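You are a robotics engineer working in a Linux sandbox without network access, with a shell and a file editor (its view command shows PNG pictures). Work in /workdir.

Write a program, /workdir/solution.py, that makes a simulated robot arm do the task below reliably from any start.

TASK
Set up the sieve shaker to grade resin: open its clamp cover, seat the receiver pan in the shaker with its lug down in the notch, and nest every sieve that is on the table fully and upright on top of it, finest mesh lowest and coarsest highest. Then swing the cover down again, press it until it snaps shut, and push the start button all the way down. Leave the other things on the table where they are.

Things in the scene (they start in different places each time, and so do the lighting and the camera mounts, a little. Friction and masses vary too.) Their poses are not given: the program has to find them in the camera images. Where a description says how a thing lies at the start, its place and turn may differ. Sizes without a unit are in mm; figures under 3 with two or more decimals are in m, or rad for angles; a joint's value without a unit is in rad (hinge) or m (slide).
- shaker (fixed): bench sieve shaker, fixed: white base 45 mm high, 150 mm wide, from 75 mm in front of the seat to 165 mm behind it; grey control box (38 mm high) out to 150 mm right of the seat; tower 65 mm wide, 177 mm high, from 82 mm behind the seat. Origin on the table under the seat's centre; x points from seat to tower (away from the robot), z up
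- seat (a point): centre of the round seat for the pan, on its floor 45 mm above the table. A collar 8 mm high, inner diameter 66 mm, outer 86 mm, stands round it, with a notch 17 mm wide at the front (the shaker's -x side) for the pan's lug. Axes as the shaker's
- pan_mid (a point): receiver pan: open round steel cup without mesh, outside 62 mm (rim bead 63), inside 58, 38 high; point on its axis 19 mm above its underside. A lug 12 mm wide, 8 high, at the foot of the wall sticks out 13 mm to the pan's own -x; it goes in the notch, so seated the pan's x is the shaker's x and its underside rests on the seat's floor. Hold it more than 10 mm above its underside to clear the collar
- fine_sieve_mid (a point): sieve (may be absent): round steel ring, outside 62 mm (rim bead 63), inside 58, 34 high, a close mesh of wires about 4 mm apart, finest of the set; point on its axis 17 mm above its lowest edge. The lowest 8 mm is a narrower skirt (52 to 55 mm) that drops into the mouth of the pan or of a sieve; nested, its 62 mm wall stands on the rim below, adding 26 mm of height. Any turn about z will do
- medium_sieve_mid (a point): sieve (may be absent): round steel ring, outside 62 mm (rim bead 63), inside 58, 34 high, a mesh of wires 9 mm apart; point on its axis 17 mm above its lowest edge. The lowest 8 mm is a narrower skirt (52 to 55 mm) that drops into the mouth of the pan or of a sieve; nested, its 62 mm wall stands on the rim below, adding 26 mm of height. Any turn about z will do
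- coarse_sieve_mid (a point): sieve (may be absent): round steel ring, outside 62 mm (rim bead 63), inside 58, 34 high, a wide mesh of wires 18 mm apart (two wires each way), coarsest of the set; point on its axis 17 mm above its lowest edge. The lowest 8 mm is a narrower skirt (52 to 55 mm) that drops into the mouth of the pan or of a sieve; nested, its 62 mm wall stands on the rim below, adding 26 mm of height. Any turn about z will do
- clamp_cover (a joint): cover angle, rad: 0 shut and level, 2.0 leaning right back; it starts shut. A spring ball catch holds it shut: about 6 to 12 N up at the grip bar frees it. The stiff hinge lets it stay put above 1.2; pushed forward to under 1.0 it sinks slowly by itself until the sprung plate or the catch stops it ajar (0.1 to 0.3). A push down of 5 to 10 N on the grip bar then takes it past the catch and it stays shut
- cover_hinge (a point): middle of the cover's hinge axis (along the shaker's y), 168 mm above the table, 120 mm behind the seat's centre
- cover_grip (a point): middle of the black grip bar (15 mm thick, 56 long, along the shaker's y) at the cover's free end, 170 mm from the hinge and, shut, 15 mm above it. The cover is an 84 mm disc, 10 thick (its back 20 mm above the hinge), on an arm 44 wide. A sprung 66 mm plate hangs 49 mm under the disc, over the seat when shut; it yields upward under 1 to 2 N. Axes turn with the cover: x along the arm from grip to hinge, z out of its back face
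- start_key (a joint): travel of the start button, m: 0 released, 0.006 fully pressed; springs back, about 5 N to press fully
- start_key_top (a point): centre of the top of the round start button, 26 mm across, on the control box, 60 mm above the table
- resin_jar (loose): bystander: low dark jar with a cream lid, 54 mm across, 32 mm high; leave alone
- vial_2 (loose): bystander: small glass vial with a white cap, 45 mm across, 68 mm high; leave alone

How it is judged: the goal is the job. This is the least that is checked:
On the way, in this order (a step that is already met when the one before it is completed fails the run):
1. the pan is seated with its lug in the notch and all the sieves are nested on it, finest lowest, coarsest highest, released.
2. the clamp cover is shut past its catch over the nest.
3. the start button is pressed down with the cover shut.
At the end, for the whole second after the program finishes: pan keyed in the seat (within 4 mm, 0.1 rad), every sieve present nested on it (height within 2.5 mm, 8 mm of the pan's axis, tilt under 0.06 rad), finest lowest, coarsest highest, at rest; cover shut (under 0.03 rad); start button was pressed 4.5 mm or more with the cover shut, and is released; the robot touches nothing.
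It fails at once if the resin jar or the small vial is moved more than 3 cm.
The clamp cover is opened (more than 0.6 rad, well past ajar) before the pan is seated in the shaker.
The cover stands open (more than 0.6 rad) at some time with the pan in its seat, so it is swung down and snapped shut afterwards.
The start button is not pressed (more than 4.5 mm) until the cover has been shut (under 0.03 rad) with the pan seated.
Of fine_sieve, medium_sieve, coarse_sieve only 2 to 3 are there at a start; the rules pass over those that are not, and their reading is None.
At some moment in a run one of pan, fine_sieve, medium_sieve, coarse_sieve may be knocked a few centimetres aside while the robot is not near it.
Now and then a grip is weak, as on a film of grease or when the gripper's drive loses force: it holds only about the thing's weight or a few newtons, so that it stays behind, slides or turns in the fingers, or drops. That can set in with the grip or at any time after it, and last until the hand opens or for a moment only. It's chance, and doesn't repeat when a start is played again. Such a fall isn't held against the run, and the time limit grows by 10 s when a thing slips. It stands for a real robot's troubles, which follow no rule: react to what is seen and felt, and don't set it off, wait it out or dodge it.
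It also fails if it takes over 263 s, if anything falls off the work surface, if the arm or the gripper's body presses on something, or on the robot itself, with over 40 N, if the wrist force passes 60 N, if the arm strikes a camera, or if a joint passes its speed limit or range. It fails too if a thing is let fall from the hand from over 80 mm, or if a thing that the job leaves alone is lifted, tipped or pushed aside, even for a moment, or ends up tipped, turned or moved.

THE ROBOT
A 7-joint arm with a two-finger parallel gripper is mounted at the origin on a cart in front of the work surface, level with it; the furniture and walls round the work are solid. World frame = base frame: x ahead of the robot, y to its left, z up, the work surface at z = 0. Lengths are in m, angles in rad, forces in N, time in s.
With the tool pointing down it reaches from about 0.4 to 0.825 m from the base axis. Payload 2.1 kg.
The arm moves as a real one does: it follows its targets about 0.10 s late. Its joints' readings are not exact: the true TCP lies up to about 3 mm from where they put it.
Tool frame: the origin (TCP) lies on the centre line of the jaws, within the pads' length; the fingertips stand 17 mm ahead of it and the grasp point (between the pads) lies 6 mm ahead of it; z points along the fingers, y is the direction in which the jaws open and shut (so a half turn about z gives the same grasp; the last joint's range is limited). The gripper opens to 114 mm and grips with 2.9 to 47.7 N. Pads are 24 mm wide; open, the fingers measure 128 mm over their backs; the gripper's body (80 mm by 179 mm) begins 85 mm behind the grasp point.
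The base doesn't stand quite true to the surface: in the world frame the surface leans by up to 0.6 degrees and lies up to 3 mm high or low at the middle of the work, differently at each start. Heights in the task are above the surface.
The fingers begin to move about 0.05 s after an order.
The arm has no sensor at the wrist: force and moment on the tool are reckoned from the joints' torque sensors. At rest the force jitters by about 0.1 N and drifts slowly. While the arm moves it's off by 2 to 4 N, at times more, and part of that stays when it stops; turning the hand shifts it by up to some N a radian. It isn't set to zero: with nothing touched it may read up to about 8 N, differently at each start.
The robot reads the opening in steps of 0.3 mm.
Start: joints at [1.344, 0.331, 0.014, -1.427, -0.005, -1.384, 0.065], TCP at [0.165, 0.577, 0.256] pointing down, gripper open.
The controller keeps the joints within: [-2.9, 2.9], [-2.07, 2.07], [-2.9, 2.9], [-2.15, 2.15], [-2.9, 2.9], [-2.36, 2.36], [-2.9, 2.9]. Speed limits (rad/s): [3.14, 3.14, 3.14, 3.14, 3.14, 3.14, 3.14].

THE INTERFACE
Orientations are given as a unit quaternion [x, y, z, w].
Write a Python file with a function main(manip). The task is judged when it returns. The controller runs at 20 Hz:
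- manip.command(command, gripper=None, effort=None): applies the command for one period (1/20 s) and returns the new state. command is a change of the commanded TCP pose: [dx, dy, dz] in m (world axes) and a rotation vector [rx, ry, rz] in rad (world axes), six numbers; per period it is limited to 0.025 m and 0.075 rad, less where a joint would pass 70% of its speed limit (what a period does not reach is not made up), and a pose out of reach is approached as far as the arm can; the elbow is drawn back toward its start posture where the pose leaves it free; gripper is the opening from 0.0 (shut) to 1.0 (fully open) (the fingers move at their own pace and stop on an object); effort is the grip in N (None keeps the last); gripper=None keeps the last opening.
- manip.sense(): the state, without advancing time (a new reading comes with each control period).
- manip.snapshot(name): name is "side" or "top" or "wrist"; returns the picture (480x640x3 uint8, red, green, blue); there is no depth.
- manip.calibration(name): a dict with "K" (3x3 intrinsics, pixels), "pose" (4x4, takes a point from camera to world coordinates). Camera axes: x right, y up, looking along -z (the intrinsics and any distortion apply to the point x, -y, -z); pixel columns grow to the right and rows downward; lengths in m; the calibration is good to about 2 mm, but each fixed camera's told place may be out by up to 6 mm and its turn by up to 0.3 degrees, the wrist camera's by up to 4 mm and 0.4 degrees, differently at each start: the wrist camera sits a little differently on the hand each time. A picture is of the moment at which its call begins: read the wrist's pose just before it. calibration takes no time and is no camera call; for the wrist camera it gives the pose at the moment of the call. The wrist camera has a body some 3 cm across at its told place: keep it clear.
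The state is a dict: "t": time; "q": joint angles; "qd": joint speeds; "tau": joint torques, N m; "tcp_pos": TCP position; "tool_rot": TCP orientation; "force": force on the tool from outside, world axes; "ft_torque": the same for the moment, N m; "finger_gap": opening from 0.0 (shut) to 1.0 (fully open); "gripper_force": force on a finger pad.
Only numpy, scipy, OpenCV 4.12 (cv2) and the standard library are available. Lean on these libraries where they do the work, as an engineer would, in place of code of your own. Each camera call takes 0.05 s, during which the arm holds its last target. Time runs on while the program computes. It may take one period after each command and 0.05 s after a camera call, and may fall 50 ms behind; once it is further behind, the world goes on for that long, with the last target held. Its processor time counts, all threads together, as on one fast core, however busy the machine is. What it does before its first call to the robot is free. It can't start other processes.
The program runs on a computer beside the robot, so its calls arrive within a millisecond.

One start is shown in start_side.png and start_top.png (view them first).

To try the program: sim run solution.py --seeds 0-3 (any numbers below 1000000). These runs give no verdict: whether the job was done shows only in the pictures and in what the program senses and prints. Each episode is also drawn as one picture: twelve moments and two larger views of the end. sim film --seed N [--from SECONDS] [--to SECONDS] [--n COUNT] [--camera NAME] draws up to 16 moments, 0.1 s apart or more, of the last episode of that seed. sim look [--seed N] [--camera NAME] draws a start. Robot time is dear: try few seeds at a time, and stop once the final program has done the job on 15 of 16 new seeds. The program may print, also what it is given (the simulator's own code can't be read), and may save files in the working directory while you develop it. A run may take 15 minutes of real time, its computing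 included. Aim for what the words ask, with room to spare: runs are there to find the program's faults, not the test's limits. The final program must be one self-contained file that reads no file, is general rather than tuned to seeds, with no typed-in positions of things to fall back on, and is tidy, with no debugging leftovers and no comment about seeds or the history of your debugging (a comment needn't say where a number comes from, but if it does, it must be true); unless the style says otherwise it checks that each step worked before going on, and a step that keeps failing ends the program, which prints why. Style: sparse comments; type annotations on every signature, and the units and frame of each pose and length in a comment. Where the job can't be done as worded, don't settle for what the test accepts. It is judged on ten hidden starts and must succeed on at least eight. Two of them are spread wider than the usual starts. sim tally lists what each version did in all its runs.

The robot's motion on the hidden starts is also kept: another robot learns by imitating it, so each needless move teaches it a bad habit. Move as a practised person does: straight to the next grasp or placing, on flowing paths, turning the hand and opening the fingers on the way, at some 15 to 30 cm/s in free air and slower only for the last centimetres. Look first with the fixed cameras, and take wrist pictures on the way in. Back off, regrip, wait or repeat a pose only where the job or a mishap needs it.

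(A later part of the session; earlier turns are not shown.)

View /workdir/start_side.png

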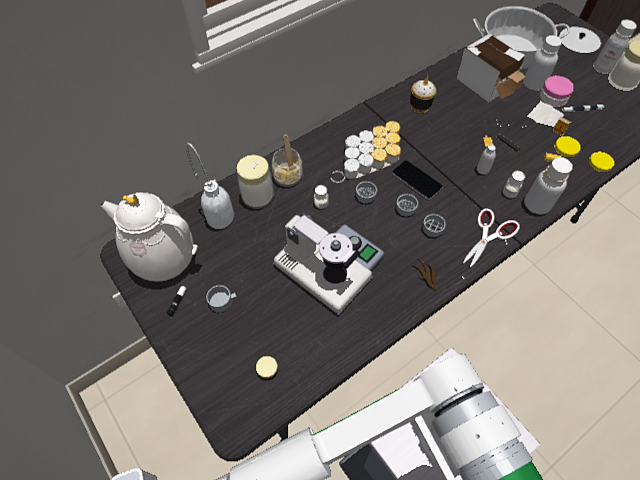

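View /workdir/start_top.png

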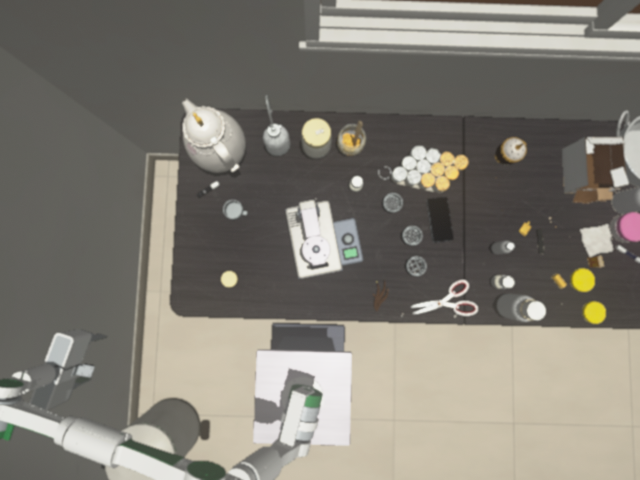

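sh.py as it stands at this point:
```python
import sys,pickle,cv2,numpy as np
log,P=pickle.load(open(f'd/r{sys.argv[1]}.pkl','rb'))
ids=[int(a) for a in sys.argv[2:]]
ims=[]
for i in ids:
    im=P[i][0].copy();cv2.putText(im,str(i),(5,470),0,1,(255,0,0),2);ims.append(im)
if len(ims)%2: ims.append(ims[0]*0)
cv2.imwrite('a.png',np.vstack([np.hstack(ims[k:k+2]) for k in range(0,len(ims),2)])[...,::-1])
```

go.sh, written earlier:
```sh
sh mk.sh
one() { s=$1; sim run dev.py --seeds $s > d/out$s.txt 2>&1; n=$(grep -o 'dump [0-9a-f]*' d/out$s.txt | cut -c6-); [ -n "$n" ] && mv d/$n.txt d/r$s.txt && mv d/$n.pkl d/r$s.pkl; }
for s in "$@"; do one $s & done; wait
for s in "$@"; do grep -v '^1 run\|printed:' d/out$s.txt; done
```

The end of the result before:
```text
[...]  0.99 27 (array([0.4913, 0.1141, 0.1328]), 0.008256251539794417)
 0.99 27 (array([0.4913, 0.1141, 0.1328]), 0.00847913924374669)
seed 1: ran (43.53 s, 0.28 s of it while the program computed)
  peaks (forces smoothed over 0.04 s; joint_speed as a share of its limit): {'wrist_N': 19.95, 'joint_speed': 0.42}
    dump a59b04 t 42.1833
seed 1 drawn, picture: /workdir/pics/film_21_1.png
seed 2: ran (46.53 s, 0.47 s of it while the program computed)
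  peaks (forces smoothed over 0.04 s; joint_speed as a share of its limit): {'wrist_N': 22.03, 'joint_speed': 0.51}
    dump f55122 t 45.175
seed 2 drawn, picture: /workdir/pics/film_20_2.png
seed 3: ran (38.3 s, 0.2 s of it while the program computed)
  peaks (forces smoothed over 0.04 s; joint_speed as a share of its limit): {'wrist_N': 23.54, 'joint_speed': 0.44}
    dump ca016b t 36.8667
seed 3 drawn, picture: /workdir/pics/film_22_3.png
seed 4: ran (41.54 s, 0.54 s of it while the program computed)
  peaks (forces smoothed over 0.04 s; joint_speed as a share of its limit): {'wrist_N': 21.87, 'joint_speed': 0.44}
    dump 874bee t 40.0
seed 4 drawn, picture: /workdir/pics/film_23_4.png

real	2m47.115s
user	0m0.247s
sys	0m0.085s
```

```bash
cd /workdir; for s in 1 2 3 4; do echo == $s; grep -v ' sw \| gb \|PIC\| ev \| hs \| ns ' d/r$s.txt | cut -c1-150; done
```

```bash
cd /workdir; sh go.sh 5 6 7 8; for s in 5 6 7 8; do echo == $s; grep  'grip\|placed\|nested\|shut\|after\|pressed\|lug\|hold' d/r$s.txt | cut -c1-150; done
```

```text
== 1
0.33 shaker [0.5678 0.0341 0.     0.2244] [('medium', ([ 0.5929, -0.218 ,  0.    ]), 0.0), ('fine', ([ 0.4402, -0.1426,  0.    ]), 0.0), ('coarse', ([
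2.73 cover [0.5713 0.0355 0.0001 0.2358]
3.28 cover [0.5709 0.0352 0.0012 0.2329]
6.93 grasp pan -1.21 3.24
6.93 push 0.08887336043363184
9.08 ring pan [ 0.5053 -0.3233  0.0008] 0.94
9.08 lug -1.486502118719278
9.08 grasp pan -1.2 1.93
9.48 ring pan [ 0.5056 -0.3232  0.0013] 0.98
9.48 lug -1.483230807623637
10.83 grip True 0.06260059890787388 19.9969599628821 [-0.0013 -0.     -0.0014]
11.33 hold [-0.0001  0.0017  0.005   0.016 ] 0.06260059890787388
12.93 hold [-0.0001  0.0019  0.0051  0.0148] 0.06260059890787388
12.93 seat [0.5694 0.0341 0.0021 0.2329] [0.5709 0.0352 0.0012 0.2329]
13.63 hold [ 0.0014  0.0014  0.0092 -0.0616] 0.06260059890787388
14.53 placed True [1.0906 0.6316 3.0642] [-1.2546 -0.4011  7.5381]
15.03 nested (([0.5682, 0.0337, 0.0461]), 0.005643384217851929) [-1.174  -0.403  -1.0239]
15.03 grasp fine 0.26 0.36
15.88 ring fine [ 0.4421 -0.1433  0.0014] 1.0
15.88 grasp fine 0.26 0.1
16.28 ring fine [ 0.4422 -0.1425  0.0022] 0.98
17.33 grip True 0.06260059890787388 20.000690343837277 [-0.0003 -0.0006 -0.0003]
17.83 hold [ 0.0003  0.0018 -0.0002  0.0139] 0.06260059890787388
18.63 hold [ 0.0002  0.0018 -0.0004  0.0152] 0.06260059890787388
18.63 nest (([0.5678, 0.0347, 0.0457]), 0.0020567845477089614) [0.5682 0.0337 0.0461]
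19.33 hold [ 0.0002  0.0018 -0.0003  0.0128] 0.06260059890787388
20.23 placed True [-0.0263 -0.1171 -0.0999] [-3.7288  0.9832  7.3809]
20.73 nested (([0.5686, 0.0346, 0.0759]), 0.007948442573887623) [ 0.8272 -0.1208  0.1983]
20.73 grasp medium 0.22 0.05
21.63 ring medium [ 0.5963 -0.2187  0.0003] 1.0
21.63 grasp medium 0.22 0.01
22.08 ring medium [ 0.5958 -0.2183  0.0008] 1.0
23.23 grip True 0.06260059890787388 20.00022638356313 [-0.0001 -0.0004 -0.0004]
23.73 hold [0.0002 0.0019 0.0002 0.0132] 0.06260059890787388
24.73 hold [0.0002 0.0018 0.0002 0.0142] 0.06260059890787388
24.73 nest (([0.5681, 0.035 , 0.0759]), 0.0002887058743742262) [0.5686 0.0346 0.0759]
25.43 hold [0.0002 0.0018 0.0002 0.0108] 0.06260059890787388
26.33 placed True [-0.1408 -0.0916 -0.2316] [-0.058   0.2493  6.3634]
26.83 nested (([0.5688, 0.0348, 0.102 ]), 0.0066445022156529825) [ 0.6808 -0.1144  0.0677]
26.83 grasp coarse 0.21 0.04
26.83 push 0.0038593271072466465
27.73 ring coarse [0.5111 0.2675 0.0007] 1.0
27.73 grasp coarse 0.21 0.03
28.13 ring coarse [0.512  0.2675 0.0013] 1.0
29.38 grip True 0.0623134401972873 19.999097508843988 [-0.0004 -0.0002 -0.0005]
29.88 hold [0.     0.0018 0.0001 0.0138] 0.0623134401972873
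30.88 hold [0.0001 0.0018 0.0002 0.0132] 0.0623134401972873
30.88 nest (([0.5694, 0.0352, 0.1014]), 0.00465118142065702) [0.5688 0.0348 0.102 ]
31.58 hold [0.0001 0.0018 0.0002 0.011 ] 0.0623134401972873
32.48 placed True [ 0.4054 -0.9775  0.2364] [-0.8636  0.5822  8.2074]
32.98 nested (([0.5704, 0.0343, 0.1278]), 0.011752503103042773) [ 0.9956 -0.8866  0.4302]
37.48 shut True [ 0.0019 -0.0015  0.0004] [-2.5153  0.1755 20.2114]
37.98 after [0.5709 0.0351 0.0014 0.2328] [0.5709 0.0352 0.0012 0.2329]
39.58 button [ 0.5734  0.0404 -0.0182  0.2329] [0.5694 0.0341 0.0021 0.2329]
41.38 pressed True -0.0084868171575379 [-3.8854  2.5476 14.994 ]
== 2
0.47 shaker [ 0.5228  0.1392  0.     -0.2056] [('medium', ([ 0.6391, -0.3139, -0.    ]), 0.0), ('coarse', ([ 0.4584, -0.3524, -0.    ]), 0.0), ('fine'
2.38 cover [ 0.5142  0.1319  0.0042 -0.2005]
2.88 cover [ 0.5139  0.1322  0.0014 -0.1939]
6.58 grasp pan 0.84 2.62
6.58 push 0.08715957537060198
8.57 ring pan [ 0.5493 -0.2659 -0.0028] 1.0
8.57 lug 1.0471975511965974
8.57 grasp pan 0.83 1.61
9.03 ring pan [ 0.5499 -0.2649 -0.0026] 1.0
9.03 lug 1.1272827539898955
10.38 grip True 0.06260059890787388 19.99943995149806 [-0.0014  0.0004 -0.0015]
10.88 hold [ 0.0006 -0.0015  0.0058  0.0087] 0.06260059890787388
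12.47 hold [ 0.0005 -0.0016  0.0058  0.0083] 0.06260059890787388
12.47 seat [ 0.5139  0.1347  0.0013 -0.1939] [ 0.5139  0.1322  0.0014 -0.1939]
13.18 hold [ 0.0005 -0.0017  0.0058  0.0061] 0.06260059890787388
14.07 placed True [-0.2095 -0.6605 -0.749 ] [0.8644 2.2614 7.4347]
14.57 nested (([0.514 , 0.1334, 0.0464]), 0.005758014158304077) [ 0.1506 -1.2401  0.1463]
14.57 grasp fine -0.4 0.3
14.57 push 0.004833484160033782
15.32 ring fine [0.559  0.3298 0.0021] 0.96
15.32 grasp fine -0.39 0.2
15.72 ring fine [0.5591 0.329  0.0021] 0.99
16.77 grip True 0.06202628148670073 19.98790347497561 [-0.0006  0.0009 -0.0003]
17.27 hold [ 0.0006 -0.0017  0.0003  0.005 ] 0.06202628148670073
18.12 hold [ 0.0006 -0.0017  0.0004  0.0046] 0.06202628148670073
18.12 nest (([0.5142, 0.1324, 0.0461]), 0.000796087620988476) [0.514  0.1334 0.0464]
18.82 hold [ 0.0006 -0.0017  0.0005  0.0042] 0.06202628148670073
19.77 placed True [-0.416  -0.6461 -0.5323] [-0.0147 -1.9739  8.3665]
20.27 nested (([0.514 , 0.1317, 0.0763]), 0.0031270036453784848) [-0.2464 -0.6944  0.1281]
20.27 grasp medium -0.33 1.12
20.27 push 0.030245215149100134
21.98 ring medium [ 0.6316 -0.3196 -0.0007] 0.98
21.98 grasp medium -0.19 0.85
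22.43 ring medium [ 0.6311 -0.3197 -0.0021] 1.0
23.57 grip True 0.0623134401972873 20.002614579861984 [ 0.0001  0.     -0.0008]
24.07 hold [-0.0009 -0.0016  0.0007  0.0017] 0.0623134401972873
25.98 hold [-0.0009 -0.0017  0.0008  0.0027] 0.0623134401972873
25.98 nest (([0.5142, 0.1315, 0.0753]), 0.001640675357903661) [0.514  0.1317 0.0763]
26.68 hold [-0.0009 -0.0017  0.0008  0.0014] 0.0623134401972873
27.48 placed True [-0.5827 -0.2122  0.3079] [0.7321 0.9182 6.2513]
27.98 nested (([0.5137, 0.1311, 0.1023]), 0.0022606956160196863) [-0.4153 -0.348   0.9188]
27.98 grasp coarse -0.18 0.03
27.98 push 0.009352087122449323
29.77 ring coarse [ 0.453  -0.3629 -0.0012] 1.0
29.77 grasp coarse -0.2 0.03
30.23 ring coarse [ 0.4526 -0.3624 -0.0026] 1.0
31.48 grip True 0.06260059890787388 20.003047508653253 [-0.0011  0.0002 -0.0009]
31.98 hold [ 0.0004 -0.0016  0.0006  0.001 ] 0.06260059890787388
33.92 hold [ 0.0004 -0.0016  0.0006  0.0031] 0.06260059890787388
33.98 nest (([0.5139, 0.1318, 0.101 ]), 0.01379928101921264) [0.5137 0.1311 0.1023]
34.67 hold [ 0.0004 -0.0017  0.0006  0.0023] 0.06260059890787388
35.48 placed True [-0.6118 -0.2385  0.5922] [ 1.3181 -0.9206  7.0817]
35.98 nested (([0.5134, 0.1314, 0.1283]), 0.003251074883320141) [-0.5055 -0.4046  1.2426]
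40.58 shut True [ 0.0028  0.0016 -0.0006] [-1.5884  0.488  21.9799]
41.08 after [ 0.5138  0.1325  0.0017 -0.1959] [ 0.5139  0.1322  0.0014 -0.1939]
42.67 button [ 0.5176  0.1422 -0.0209 -0.1939] [ 0.5139  0.1347  0.0013 -0.1939]
44.38 pressed True -0.007002949172504866 [-2.4014  0.6859 15.3324]
== 3
0.17 shaker [0.4659 0.1076 0.     0.0424] [('fine', ([ 0.4693, -0.2075,  0.    ]), 0.0), ('coarse', ([ 0.5289,  0.251 , -0.    ]), 0.0), ('pan', ([ 0.
2.12 cover [ 0.4653  0.1119 -0.0004  0.0476]
2.67 cover [0.4651 0.1116 0.0016 0.0492]
6.32 grasp pan -2.4 5.38
6.32 push 0.08649529682019416
8.62 ring pan [ 0.4889 -0.3454 -0.0012] 1.0
8.62 lug -2.7169575416488847
8.62 grasp pan -2.44 2.92
9.07 ring pan [ 0.4882 -0.3455 -0.0007] 0.99
9.07 lug -2.7146271351087896
10.42 grip True 0.06260059890787388 20.01186265590988 [-0.001  -0.0003 -0.0023]
10.92 hold [-0.001  -0.0011  0.0057  0.0373] 0.06260059890787388
13.32 hold [-0.0014 -0.001   0.0058  0.0295] 0.06260059890787388
13.32 seat [0.4663 0.1116 0.0013 0.0492] [0.4651 0.1116 0.0016 0.0492]
14.02 hold [-0.0012 -0.0011  0.0064  0.0319] 0.06260059890787388
14.92 placed True [-0.4124  0.4895 -0.6292] [-1.2451 -1.2575  8.1022]
15.42 nested (([0.4659, 0.1126, 0.0452]), 0.006231989816089424) [-0.4026  1.0802 -1.12  ]
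15.42 grasp fine 0.31 0.27
16.62 ring fine [ 0.4711 -0.203  -0.0016] 0.95
16.62 grasp fine 0.12 0.26
17.07 ring fine [ 0.4708 -0.2025 -0.0001] 0.88
18.12 grip True 0.0623134401972873 20.000131681625746 [-0.0004 -0.     -0.0005]
18.62 hold [-0.0001 -0.0009 -0.0004 -0.004 ] 0.0623134401972873
19.87 hold [-0.0001 -0.001  -0.0004 -0.0041] 0.0623134401972873
19.87 nest (([0.4656, 0.1131, 0.0452]), 0.003556090794788992) [0.4659 0.1126 0.0452]
20.57 hold [-0.0001 -0.001  -0.0005 -0.0027] 0.0623134401972873
21.42 placed True [-0.8075  0.3054 -0.3875] [ 1.3234 -0.8089  8.659 ]
21.92 nested (([0.4649, 0.1134, 0.0751]), 0.004276311111058344) [-0.672   0.2965 -0.0504]
21.92 grasp coarse -0.58 1.83
21.92 push 0.029169081800069177
22.57 ring coarse [0.5274 0.2549 0.0014] 0.99
22.57 grasp coarse -0.58 1.06
22.97 ring coarse [0.5275 0.2546 0.0015] 1.0
24.12 grip True 0.0623134401972873 19.99828489151014 [ 0.0003 -0.0001 -0.0004]
24.62 hold [-0.001  -0.0011 -0.     -0.0012] 0.0623134401972873
24.62 push 0.003213310212389334
25.42 hold [-0.001  -0.001  -0.      0.0018] 0.0623134401972873
25.42 nest (([0.465 , 0.1138, 0.0745]), 0.0035186758896819615) [0.4649 0.1134 0.0751]
26.12 hold [-0.001  -0.001  -0.0001  0.0008] 0.0623134401972873
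26.92 placed True [-0.7919  0.3707  0.3588] [ 1.4335 -2.4277  6.7015]
27.42 nested (([0.4643, 0.1143, 0.1012]), 0.0038389566561828994) [-0.6602  0.4842  0.6818]
32.17 shut True [ 0.0013  0.0008 -0.0015] [ 0.2474  1.2594 20.8391]
32.67 after [0.465  0.1113 0.0008 0.05  ] [0.4651 0.1116 0.0016 0.0492]
34.27 button [0.4665 0.1106 0.0013 0.0492] [0.4663 0.1116 0.0013 0.0492]
36.07 pressed True -0.009218926850277663 [-1.9707  0.153  12.5936]
== 4
0.35 shaker [ 0.4807  0.0358  0.     -0.2135] [('coarse', ([ 0.5069, -0.3152, -0.    ]), 0.0), ('fine', ([ 0.6905, -0.1753, -0.    ]), 0.0), ('pan', (
2.50 cover [ 0.4868  0.0361  0.0003 -0.195 ]
3.05 cover [ 0.4859  0.0357  0.0007 -0.1939]
6.70 grasp pan 2.87 6.64
6.70 push 0.08693185316266198
9.35 ring pan [ 0.5418  0.2512 -0.0009] 1.0
9.35 lug -2.8522687624166863
9.35 grasp pan 3.11 4.02
9.95 ring pan [ 0.5416  0.2515 -0.0005] 0.99
10.00 lug -2.85271174813262
11.35 grip True 0.0623134401972873 19.99911905732006 [-0.0013 -0.0004 -0.002 ]
11.85 hold [-0.0012 -0.001   0.006   0.0197] 0.0623134401972873
14.90 hold [-0.0013 -0.0011  0.0061  0.0222] 0.0623134401972873
14.90 seat [ 0.4859  0.0356  0.0022 -0.1939] [ 0.4859  0.0357  0.0007 -0.1939]
15.60 hold [-0.0013 -0.0011  0.0061  0.0225] 0.0623134401972873
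16.60 placed True [ 0.0603 -0.811  -1.9466] [-0.5529  1.3863  8.1358]
17.10 nested (([0.4865, 0.0347, 0.0458]), 0.005076834506387715) [ 0.5668 -0.9092 -1.3471]
17.10 grasp fine -0.52 0.77
17.10 push 0.10473080015413724
18.50 ring fine [ 0.6948 -0.1747 -0.0001] 0.98
18.50 grasp fine -0.52 0.82
18.95 ring fine [ 0.6946 -0.1755 -0.0001] 1.0
20.00 grip True 0.06260059890787388 20.00384005252272 [ 0.0003  0.0007 -0.0012]
20.50 hold [-0.0001 -0.001   0.001   0.0103] 0.06260059890787388
20.50 push 0.04925660615693514
22.05 hold [-0.0001 -0.001   0.0011  0.0106] 0.06260059890787388
22.05 nest (([0.4863, 0.0355, 0.0454]), 0.0009549888540824938) [0.4865 0.0347 0.0458]
22.75 hold [-0.0001 -0.001   0.0011  0.0103] 0.06260059890787388
23.60 placed True [-0.2132 -0.5373  0.0331] [-1.1628  0.4798 10.9153]
24.10 nested (([0.4869, 0.0348, 0.0758]), 0.0047987924168012615) [ 0.643  -0.6376  0.3928]
24.10 grasp coarse -0.33 0.3
24.10 push 0.008310072493997364
25.35 ring coarse [ 0.5131 -0.3145  0.001 ] 0.96
25.35 grasp coarse -0.32 0.14
25.75 ring coarse [ 0.5124 -0.3144  0.0017] 1.0
26.85 grip True 0.06202628148670073 19.995404558239898 [ 0.0001  0.0001 -0.0007]
27.35 hold [-0.0001 -0.0009 -0.      0.0178] 0.06202628148670073
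28.80 hold [-0.0002 -0.001   0.0001  0.0113] 0.06202628148670073
28.80 nest (([0.4868, 0.0355, 0.0755]), 0.0018757314215043918) [0.4869 0.0348 0.0758]
29.50 hold [-0.0002 -0.001   0.0002  0.0072] 0.06202628148670073
30.40 placed True [-0.3426  0.3442  0.1747] [0.7935 1.3199 8.448 ]
30.90 nested (([0.4867, 0.0358, 0.1018]), 0.008290234499542116) [-0.091   0.3117  0.2329]
35.55 shut True [ 0.0017  0.0006 -0.0005] [-2.3066 -0.8495 21.364 ]
36.05 after [ 0.4859  0.0356  0.0006 -0.1951] [ 0.4859  0.0357  0.0007 -0.1939]
37.65 button [ 0.4844  0.0391 -0.0161 -0.1939] [ 0.4859  0.0356  0.0022 -0.1939]
39.20 pressed True -0.004494389112047803 [-3.0944  2.3757 15.8448]
```

```text
seed 5: ran (44.89 s, 0.24 s of it while the program computed)
  peaks (forces smoothed over 0.04 s; joint_speed as a share of its limit): {'wrist_N': 22.48, 'joint_speed': 0.4}
    dump 1f472b t 43.5417
seed 5 drawn, picture: /workdir/pics/film_27_5.png
seed 6: ran (46.53 s, 0.18 s of it while the program computed)
  peaks (forces smoothed over 0.04 s; joint_speed as a share of its limit): {'wrist_N': 21.91, 'joint_speed': 0.41}
    dump 108e0f t 45.2333
seed 6 drawn, picture: /workdir/pics/film_25_6.png
seed 7: ran (46.59 s, 0.24 s of it while the program computed)
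  peaks (forces smoothed over 0.04 s; joint_speed as a share of its limit): {'wrist_N': 25.81, 'joint_speed': 0.53}
    dump 656616 t 45.225
seed 7 drawn, picture: /workdir/pics/film_26_7.png
seed 8: ran (25.32 s, 0.28 s of it while the program computed)
  peaks (forces smoothed over 0.04 s; joint_speed as a share of its limit): {'wrist_N': 13.76, 'joint_speed': 0.48}
    Stopped: ring not seen
    dump b61086 t 23.9333
seed 8 drawn, picture: /workdir/pics/film_24_8.png
== 5
8.54 lug -0.9044931962794258
8.99 lug -0.9040214235251888
10.34 grip True 0.06260059890787388 20.004500770010054 [-0.      0.0006 -0.0008]
10.84 hold [ 0.     -0.002   0.0045  0.02  ] 0.06260059890787388
12.29 hold [ 0.     -0.002   0.0045  0.0189] 0.06260059890787388
12.99 hold [-0.     -0.002   0.0045  0.0182] 0.06260059890787388
13.94 placed True [-0.3277 -0.0461 -1.8533] [-1.1763 -0.0471  9.7536]
14.44 nested (([0.5954, 0.0616, 0.0444]), 0.008286687446620618) [ 0.5646 -0.1869 -1.1459]
17.64 grip True 0.06202628148670073 20.000442684751803 [-0.0009  0.0002 -0.0007]
18.14 hold [ 0.0004 -0.0019  0.0001  0.005 ] 0.06202628148670073
19.89 hold [ 0.0004 -0.0019  0.      0.0057] 0.06202628148670073
20.59 hold [ 0.0004 -0.002  -0.      0.0057] 0.06202628148670073
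21.44 placed True [-0.6389 -0.1871 -0.3448] [1.4167 1.9187 6.4436]
21.94 nested (([0.5949, 0.0612, 0.0742]), 0.0037879066783863095) [-0.4432 -0.3213 -0.1168]
24.44 grip True 0.06260059890787388 20.001000093939005 [-0.001   0.0009 -0.0006]
24.94 hold [ 0.0009 -0.002   0.0004  0.0053] 0.06260059890787388
25.94 hold [ 0.0009 -0.002   0.0004  0.0057] 0.06260059890787388
26.64 hold [ 0.0008 -0.002   0.0002  0.0081] 0.06260059890787388
27.49 placed True [-0.4233 -0.6812  0.204 ] [-0.6781  0.0351  6.5237]
27.99 nested (([0.595 , 0.0603, 0.1001]), 0.003828557778689073) [-0.2606 -0.7208  0.5087]
30.64 grip True 0.06260059890787388 19.999857172898743 [-0.001  -0.0003 -0.0006]
31.14 hold [ 0.0006 -0.0019  0.0003  0.0035] 0.06260059890787388
32.19 hold [ 0.0006 -0.0019  0.0002  0.0052] 0.06260059890787388
32.89 hold [ 0.0006 -0.002   0.0002  0.0046] 0.06260059890787388
33.79 placed True [-0.3776 -0.4762 -0.3424] [0.246  0.2283 8.2077]
34.29 nested (([0.5949, 0.0598, 0.1262]), 0.0052312824555002186) [-0.2645 -0.6297 -0.0621]
38.94 shut True [ 0.0016  0.0018 -0.0023] [-3.0259  1.475  20.4983]
39.44 after [ 0.5945  0.0608 -0.0007 -0.1035] [ 0.5945  0.0607 -0.0006 -0.1031]
42.74 pressed True -0.006933457549046354 [-3.3456  0.8491 12.3532]
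== 6
8.93 lug -0.5884805819223822
9.33 lug -0.5865548770791861
10.68 grip True 0.06260059890787388 19.999710260890424 [-0.0014 -0.0004 -0.0011]
11.18 hold [ 0.0006 -0.0021  0.0043  0.0264] 0.06260059890787388
12.88 hold [ 0.0003 -0.0021  0.0043  0.0196] 0.06260059890787388
13.58 hold [ 0.0003 -0.0021  0.0041  0.0177] 0.06260059890787388
14.53 placed True [ 0.0302  0.0063 -1.8537] [-1.6998  1.8101  8.6555]
15.03 nested (([0.5888, 0.0884, 0.051 ]), 0.007157135084081417) [ 0.6181  0.0164 -1.063 ]
17.58 grip True 0.06202628148670073 19.999616139102727 [-0.0008  0.0009 -0.0006]
18.08 hold [ 0.0001 -0.0021 -0.0001  0.0177] 0.06202628148670073
19.18 hold [ 0.0001 -0.0022 -0.0001  0.0138] 0.06202628148670073
19.88 hold [ 0.0001 -0.0021 -0.      0.0102] 0.06202628148670073
20.78 placed True [ 0.5593 -0.9915  0.4355] [-1.5293 -0.9436  7.0152]
21.28 nested (([0.5906, 0.0876, 0.0809]), 0.006535680738780034) [ 1.2306 -0.8979  0.739 ]
24.03 grip True 0.06202628148670073 20.000081942416728 [-0.0004 -0.0002 -0.0004]
24.53 hold [ 0.0003 -0.0021 -0.0002  0.0137] 0.06202628148670073
25.83 hold [ 0.0004 -0.0021  0.      0.0125] 0.06202628148670073
26.53 hold [ 0.0003 -0.0021 -0.0001  0.014 ] 0.06202628148670073
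27.33 placed True [-0.1682 -0.2629  0.0495] [ 0.5189 -1.0146  6.3942]
27.83 nested (([0.591 , 0.0902, 0.107 ]), 0.008067892599343561) [ 0.7627 -0.1313  0.3683]
31.33 grip True 0.0623134401972873 20.0006334047157 [-0.0006  0.0003 -0.0009]
31.83 hold [ 0.0003 -0.0021 -0.0001  0.0208] 0.0623134401972873
33.68 hold [ 0.0002 -0.0021 -0.0001  0.0153] 0.0623134401972873
34.38 hold [ 0.0002 -0.0021 -0.0001  0.0136] 0.0623134401972873
35.28 placed True [ 0.6459 -0.0426 -0.0967] [-3.1193  0.1504  8.4023]
35.78 nested (([0.5916, 0.0908, 0.1328]), 0.011201747402409248) [ 1.0834 -0.0982  0.1744]
40.38 shut True [ 0.0031  0.0018 -0.0008] [-2.0485  4.0885 20.1074]
40.88 after [ 0.589   0.0885  0.006  -0.0528] [ 0.589   0.0885  0.006  -0.0542]
44.43 pressed True -0.010747324312952208 [-5.4111  2.2739 14.6074]
== 7
8.53 lug 2.0466101962925105
8.97 lug 2.041963224272555
10.32 grip True 0.06260059890787388 19.98366646064433 [-0.0003 -0.0001 -0.002 ]
10.82 hold [-0.      0.0002  0.0062  0.0149] 0.06260059890787388
12.78 hold [-0.0002  0.0001  0.0062  0.0147] 0.06260059890787388
13.47 hold [-0.0002  0.0001  0.0061  0.0153] 0.06260059890787388
14.47 placed True [ 0.1059 -1.0336 -1.9617] [-0.3587 -0.4697  8.4615]
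14.97 nested (([0.535 , 0.1439, 0.0499]), 0.006595555784152089) [ 0.4109 -1.7276 -1.7629]
18.38 grip True 0.06260059890787388 20.005869084934922 [ 0.0001 -0.0003 -0.0008]
18.88 hold [-0.0004  0.0001 -0.0002  0.0124] 0.06260059890787388
20.88 hold [-0.0004  0.0001  0.      0.0071] 0.06260059890787388
21.57 hold [-0.0005  0.0001 -0.0002  0.0083] 0.06260059890787388
22.43 placed True [-0.5305 -0.2946 -0.0821] [ 0.666  -0.0874 10.2897]
22.93 nested (([0.534 , 0.144 , 0.0797]), 0.0074980860400060394) [-0.4557 -0.4534  0.1658]
26.02 grip True 0.06260059890787388 20.002442522854835 [ 0.0001 -0.0003 -0.0008]
26.52 hold [-0.0001  0.0001  0.0006  0.0038] 0.06260059890787388
28.27 hold [-0.0001  0.0001  0.0008  0.0056] 0.06260059890787388
28.98 hold [0.     0.0001 0.0009 0.0041] 0.06260059890787388
29.88 placed True [-0.5665 -0.2405 -0.0027] [-2.0572  0.3228  8.613 ]
30.38 nested (([0.5329, 0.1441, 0.1058]), 0.004823877483614919) [-0.6002 -0.319   0.0671]
32.58 grip True 0.06260059890787388 19.996679635869086 [-0.0003  0.0004 -0.0005]
33.08 hold [-0.      0.      0.0004  0.0077] 0.06260059890787388
33.88 hold [-0.0001  0.      0.0004  0.0081] 0.06260059890787388
34.58 hold [ 0.0001  0.      0.0008 -0.0003] 0.06260059890787388
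35.38 placed True [-0.5394 -0.7245  0.8236] [ 0.0886 -0.6243  6.4735]
35.88 nested (([0.533 , 0.1433, 0.1318]), 0.004751201154334204) [-0.5712 -0.7384  0.7341]
40.48 shut True [ 0.0003 -0.     -0.0006] [-7.1988 -0.197  24.176 ]
40.98 after [ 0.5345  0.145   0.0048 -0.1241] [ 0.5344  0.1448  0.0043 -0.1265]
44.42 pressed True -0.009956145397425023 [-0.2967  0.4628 13.3558]
== 8
8.93 lug -2.376838740457261
9.38 lug -2.3724563824856295
10.73 grip True 0.06260059890787388 20.000506401993334 [-0.0013 -0.0009 -0.0024]
11.23 hold [-0.0019  0.0003  0.0062  0.0207] 0.06260059890787388
13.43 hold [-0.0021  0.0003  0.0063  0.0217] 0.06260059890787388
14.13 hold [-0.0021  0.0003  0.0062  0.0205] 0.06260059890787388
15.08 placed True [ 0.0406  0.2188 -1.9951] [-1.1204 -1.8305  7.7747]
15.58 nested (([0.5523, 0.0657, 0.0467]), 0.0021750825266360053) [ 0.937   0.5268 -0.8535]
18.33 grip True 0.0623134401972873 20.000076113501564 [-0.0006 -0.0007 -0.0003]
18.83 hold [ 0.      0.0003 -0.0007  0.0118] 0.06202628148670073
19.98 hold [ 0.      0.0003 -0.0012  0.0125] 0.06202628148670073
20.68 hold [ 0.      0.0003 -0.0016  0.0266] 0.06202628148670073
21.63 placed True [ 0.5293 -0.0929 -2.4007] [-0.8166 -0.5518 10.2218]
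22.13 nested (([0.552 , 0.0664, 0.0765]), 0.0050336934517710465) [-0.1209 -0.1567  1.462 ]
```

```bash
cd /workdir; tail -12 d/r8.txt; head -3 d/r8.txt; python3 -c "
exec(open('off.py').read())
o=[pics(8)[1][i][0] for i in (1,-2,-1)]+[pics(2)[1][5][0],pics(4)[1][-1][0],pics(1)[1][8][0]]
cv2.imwrite('a.png',np.vstack([np.hstack(o[k:k+2]) for k in (0,2,4)])[...,::-1])
for n in (4,6):
  log=pics(n)[0]
  print([(round(s['tcp_pos'][2]*1e3,1),round(s['force'][2],1)) for c,g,e,s in log[-42:-8]])
" | sed 's/np.float64//g;s/[()]//g'
```

View /workdir/a.png

```text
19.98 nest (([0.5521, 0.0666, 0.0451]), 0.0024033181245119565) [0.5523 0.0657 0.0467]
20.68 PIC 14 wrist
20.68    hs 0.96
20.68 hold [ 0.      0.0003 -0.0016  0.0266] 0.06202628148670073
21.63 placed True [ 0.5293 -0.0929 -2.4007] [-0.8166 -0.5518 10.2218]
22.13 PIC 15 wrist
22.13    ns 0.99
22.13 nested (([0.552 , 0.0664, 0.0765]), 0.0050336934517710465) [-0.1209 -0.1567  1.462 ]
22.13 grasp medium 0.14 0.1
23.53 PIC 16 wrist
23.53 grasp medium 0.14 0.08
23.93 PIC 17 wrist
0.05 PIC 0 top
0.10 PIC 1 side
0.28 shaker [0.5505 0.0585 0.     0.1438] [('medium', ([ 0.5251, -0.3131,  0.    ]), 0.0), ('fine', ([ 0.4602, -0.2071,  0.    ]), 0.0), ('pan', ([0.4388, 0.3036, 0.    ]), -2.37)]
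[124.8, 1.0, 117.0, -0.5, 110.2, 0.9, 104.2, 1.2, 99.2, 1.6, 95.2, 0.9, 92.3, 0.9, 90.5, 1.4, 89.3, 1.0, 88.2, 0.7, 87.2, 1.1, 86.2, 0.4, 85.2, 0.6, 84.3, 0.8, 83.4, 0.9, 82.5, -0.1, 81.6, -0.5, 80.8, -0.1, 80.2, 0.7, 79.4, 0.8, 78.5, 0.4, 77.6, 2.4, 76.5, 4.6, 75.5, 6.0, 74.8, 11.5, 74.7, 16.5, 74.6, 18.5, 74.7, 17.9, 74.7, 15.2, 74.8, 11.7, 75.0, 5.4, 76.0, 3.1, 78.6, -0.6, 82.9, -2.6]
[93.8, 1.6, 93.0, 1.8, 92.0, 2.3, 91.1, 2.6, 90.1, 2.4, 89.2, 2.4, 88.3, 2.2, 87.4, 2.0, 86.4, 1.2, 85.6, 1.3, 84.7, 2.0, 83.7, 2.8, 82.8, 2.7, 81.9, 2.3, 81.0, 1.8, 80.0, 1.4, 79.3, 3.0, 78.6, 2.9, 77.7, 2.4, 76.8, 3.5, 75.8, 4.5, 74.7, 5.6, 73.7, 4.5, 73.5, 10.3, 73.4, 13.2, 73.3, 16.3, 73.3, 18.5, 73.4, 14.9, 73.4, 13.0, 73.5, 10.7, 73.6, 5.4, 74.5, 4.6, 76.6, 2.0, 80.6, -2.0]
```

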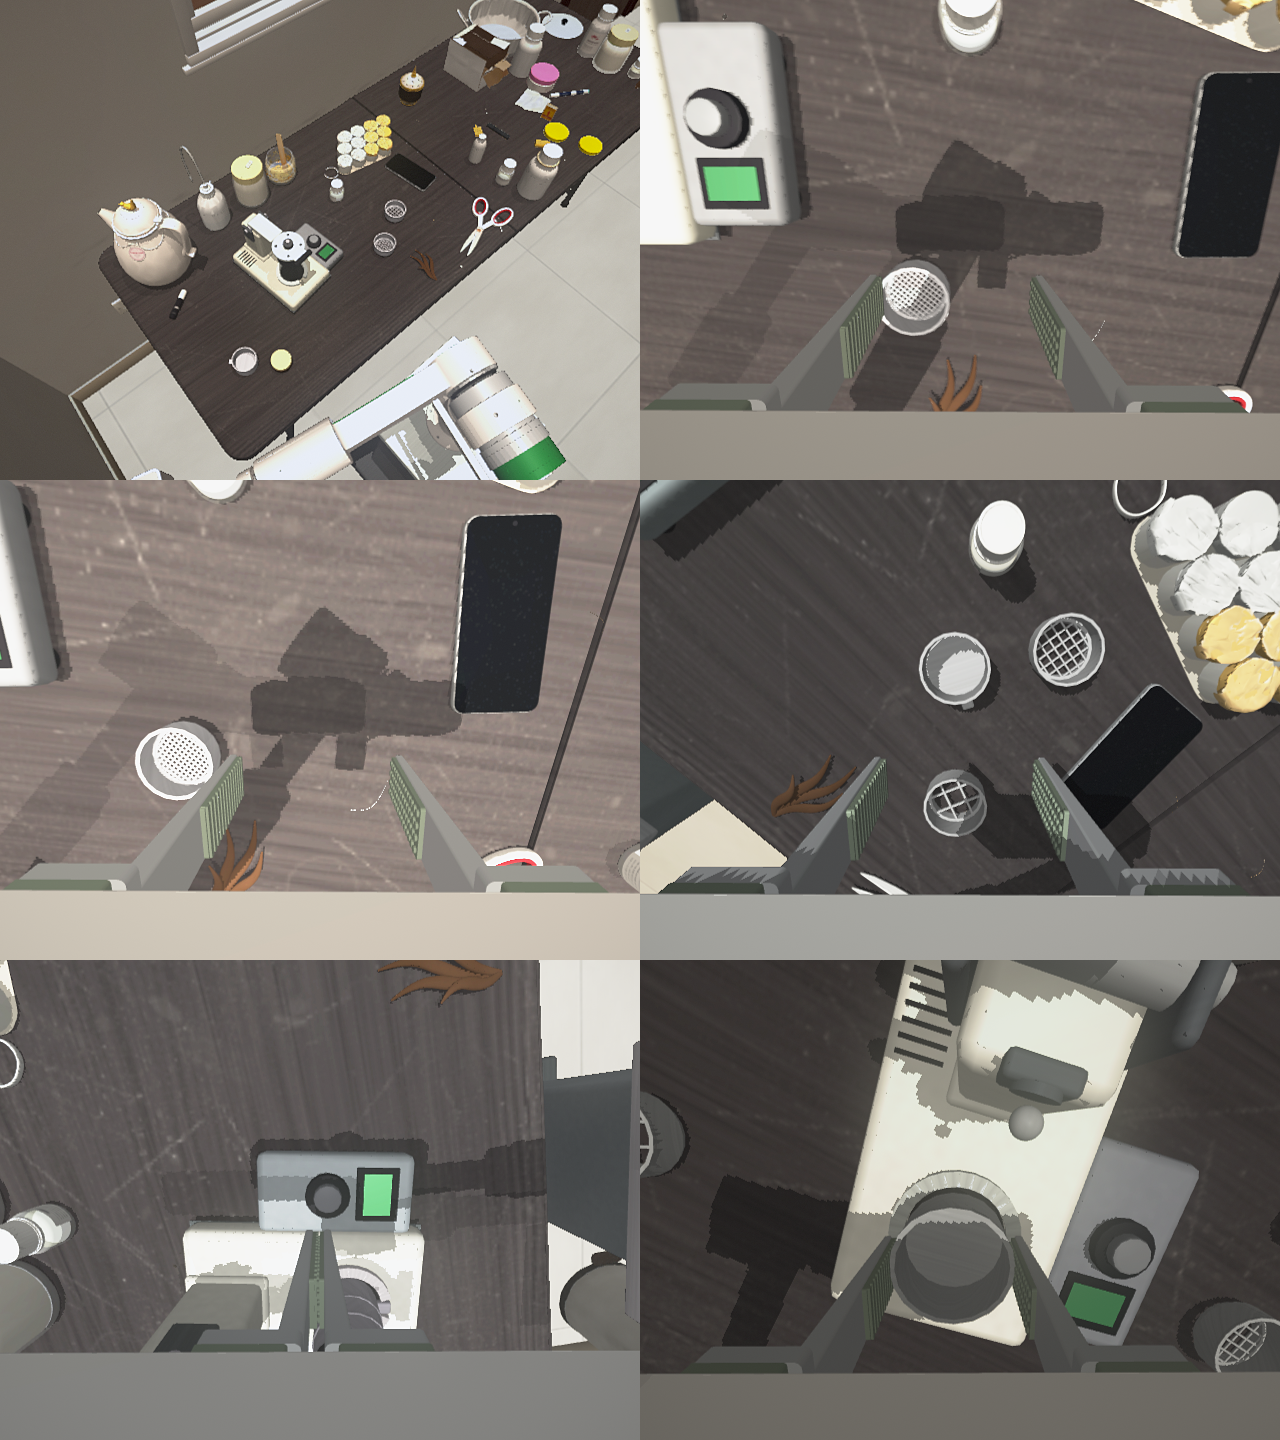

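```bash
cd /workdir; grep -v ' sw \| gb ' d/r8.txt | sed -n '28,48p'; python3 sh.py 8 5 10 11 12
```

View /workdir/a.png

```text
14.13 PIC 8 wrist
14.13    hs 0.91
14.13 hold [-0.0021  0.0003  0.0062  0.0205] 0.06260059890787388
15.08 placed True [ 0.0406  0.2188 -1.9951] [-1.1204 -1.8305  7.7747]
15.58 PIC 9 wrist
15.58    ns 0.99
15.58 nested (([0.5523, 0.0657, 0.0467]), 0.0021750825266360053) [ 0.937   0.5268 -0.8535]
15.58 grasp fine 0.15 0.45
16.68 PIC 10 wrist
16.68 ring fine [ 0.5315 -0.2336  0.0024] 0.98
16.68    ev [ 0.035   0.1587  0.0159 -0.6013]
16.68 grasp fine 0.16 0.09
17.28 PIC 11 wrist
17.28 ring fine [ 0.532  -0.233   0.0019] 1.0
17.28    ev [ 0.0424  0.1263  0.0131 -0.5247]
18.33 grip True 0.0623134401972873 20.000076113501564 [-0.0006 -0.0007 -0.0003]
18.83 PIC 12 wrist
18.83    hs 0.97
18.83 hold [ 0.      0.0003 -0.0007  0.0118] 0.06202628148670073
19.98 PIC 13 wrist
19.98    hs 0.99
```

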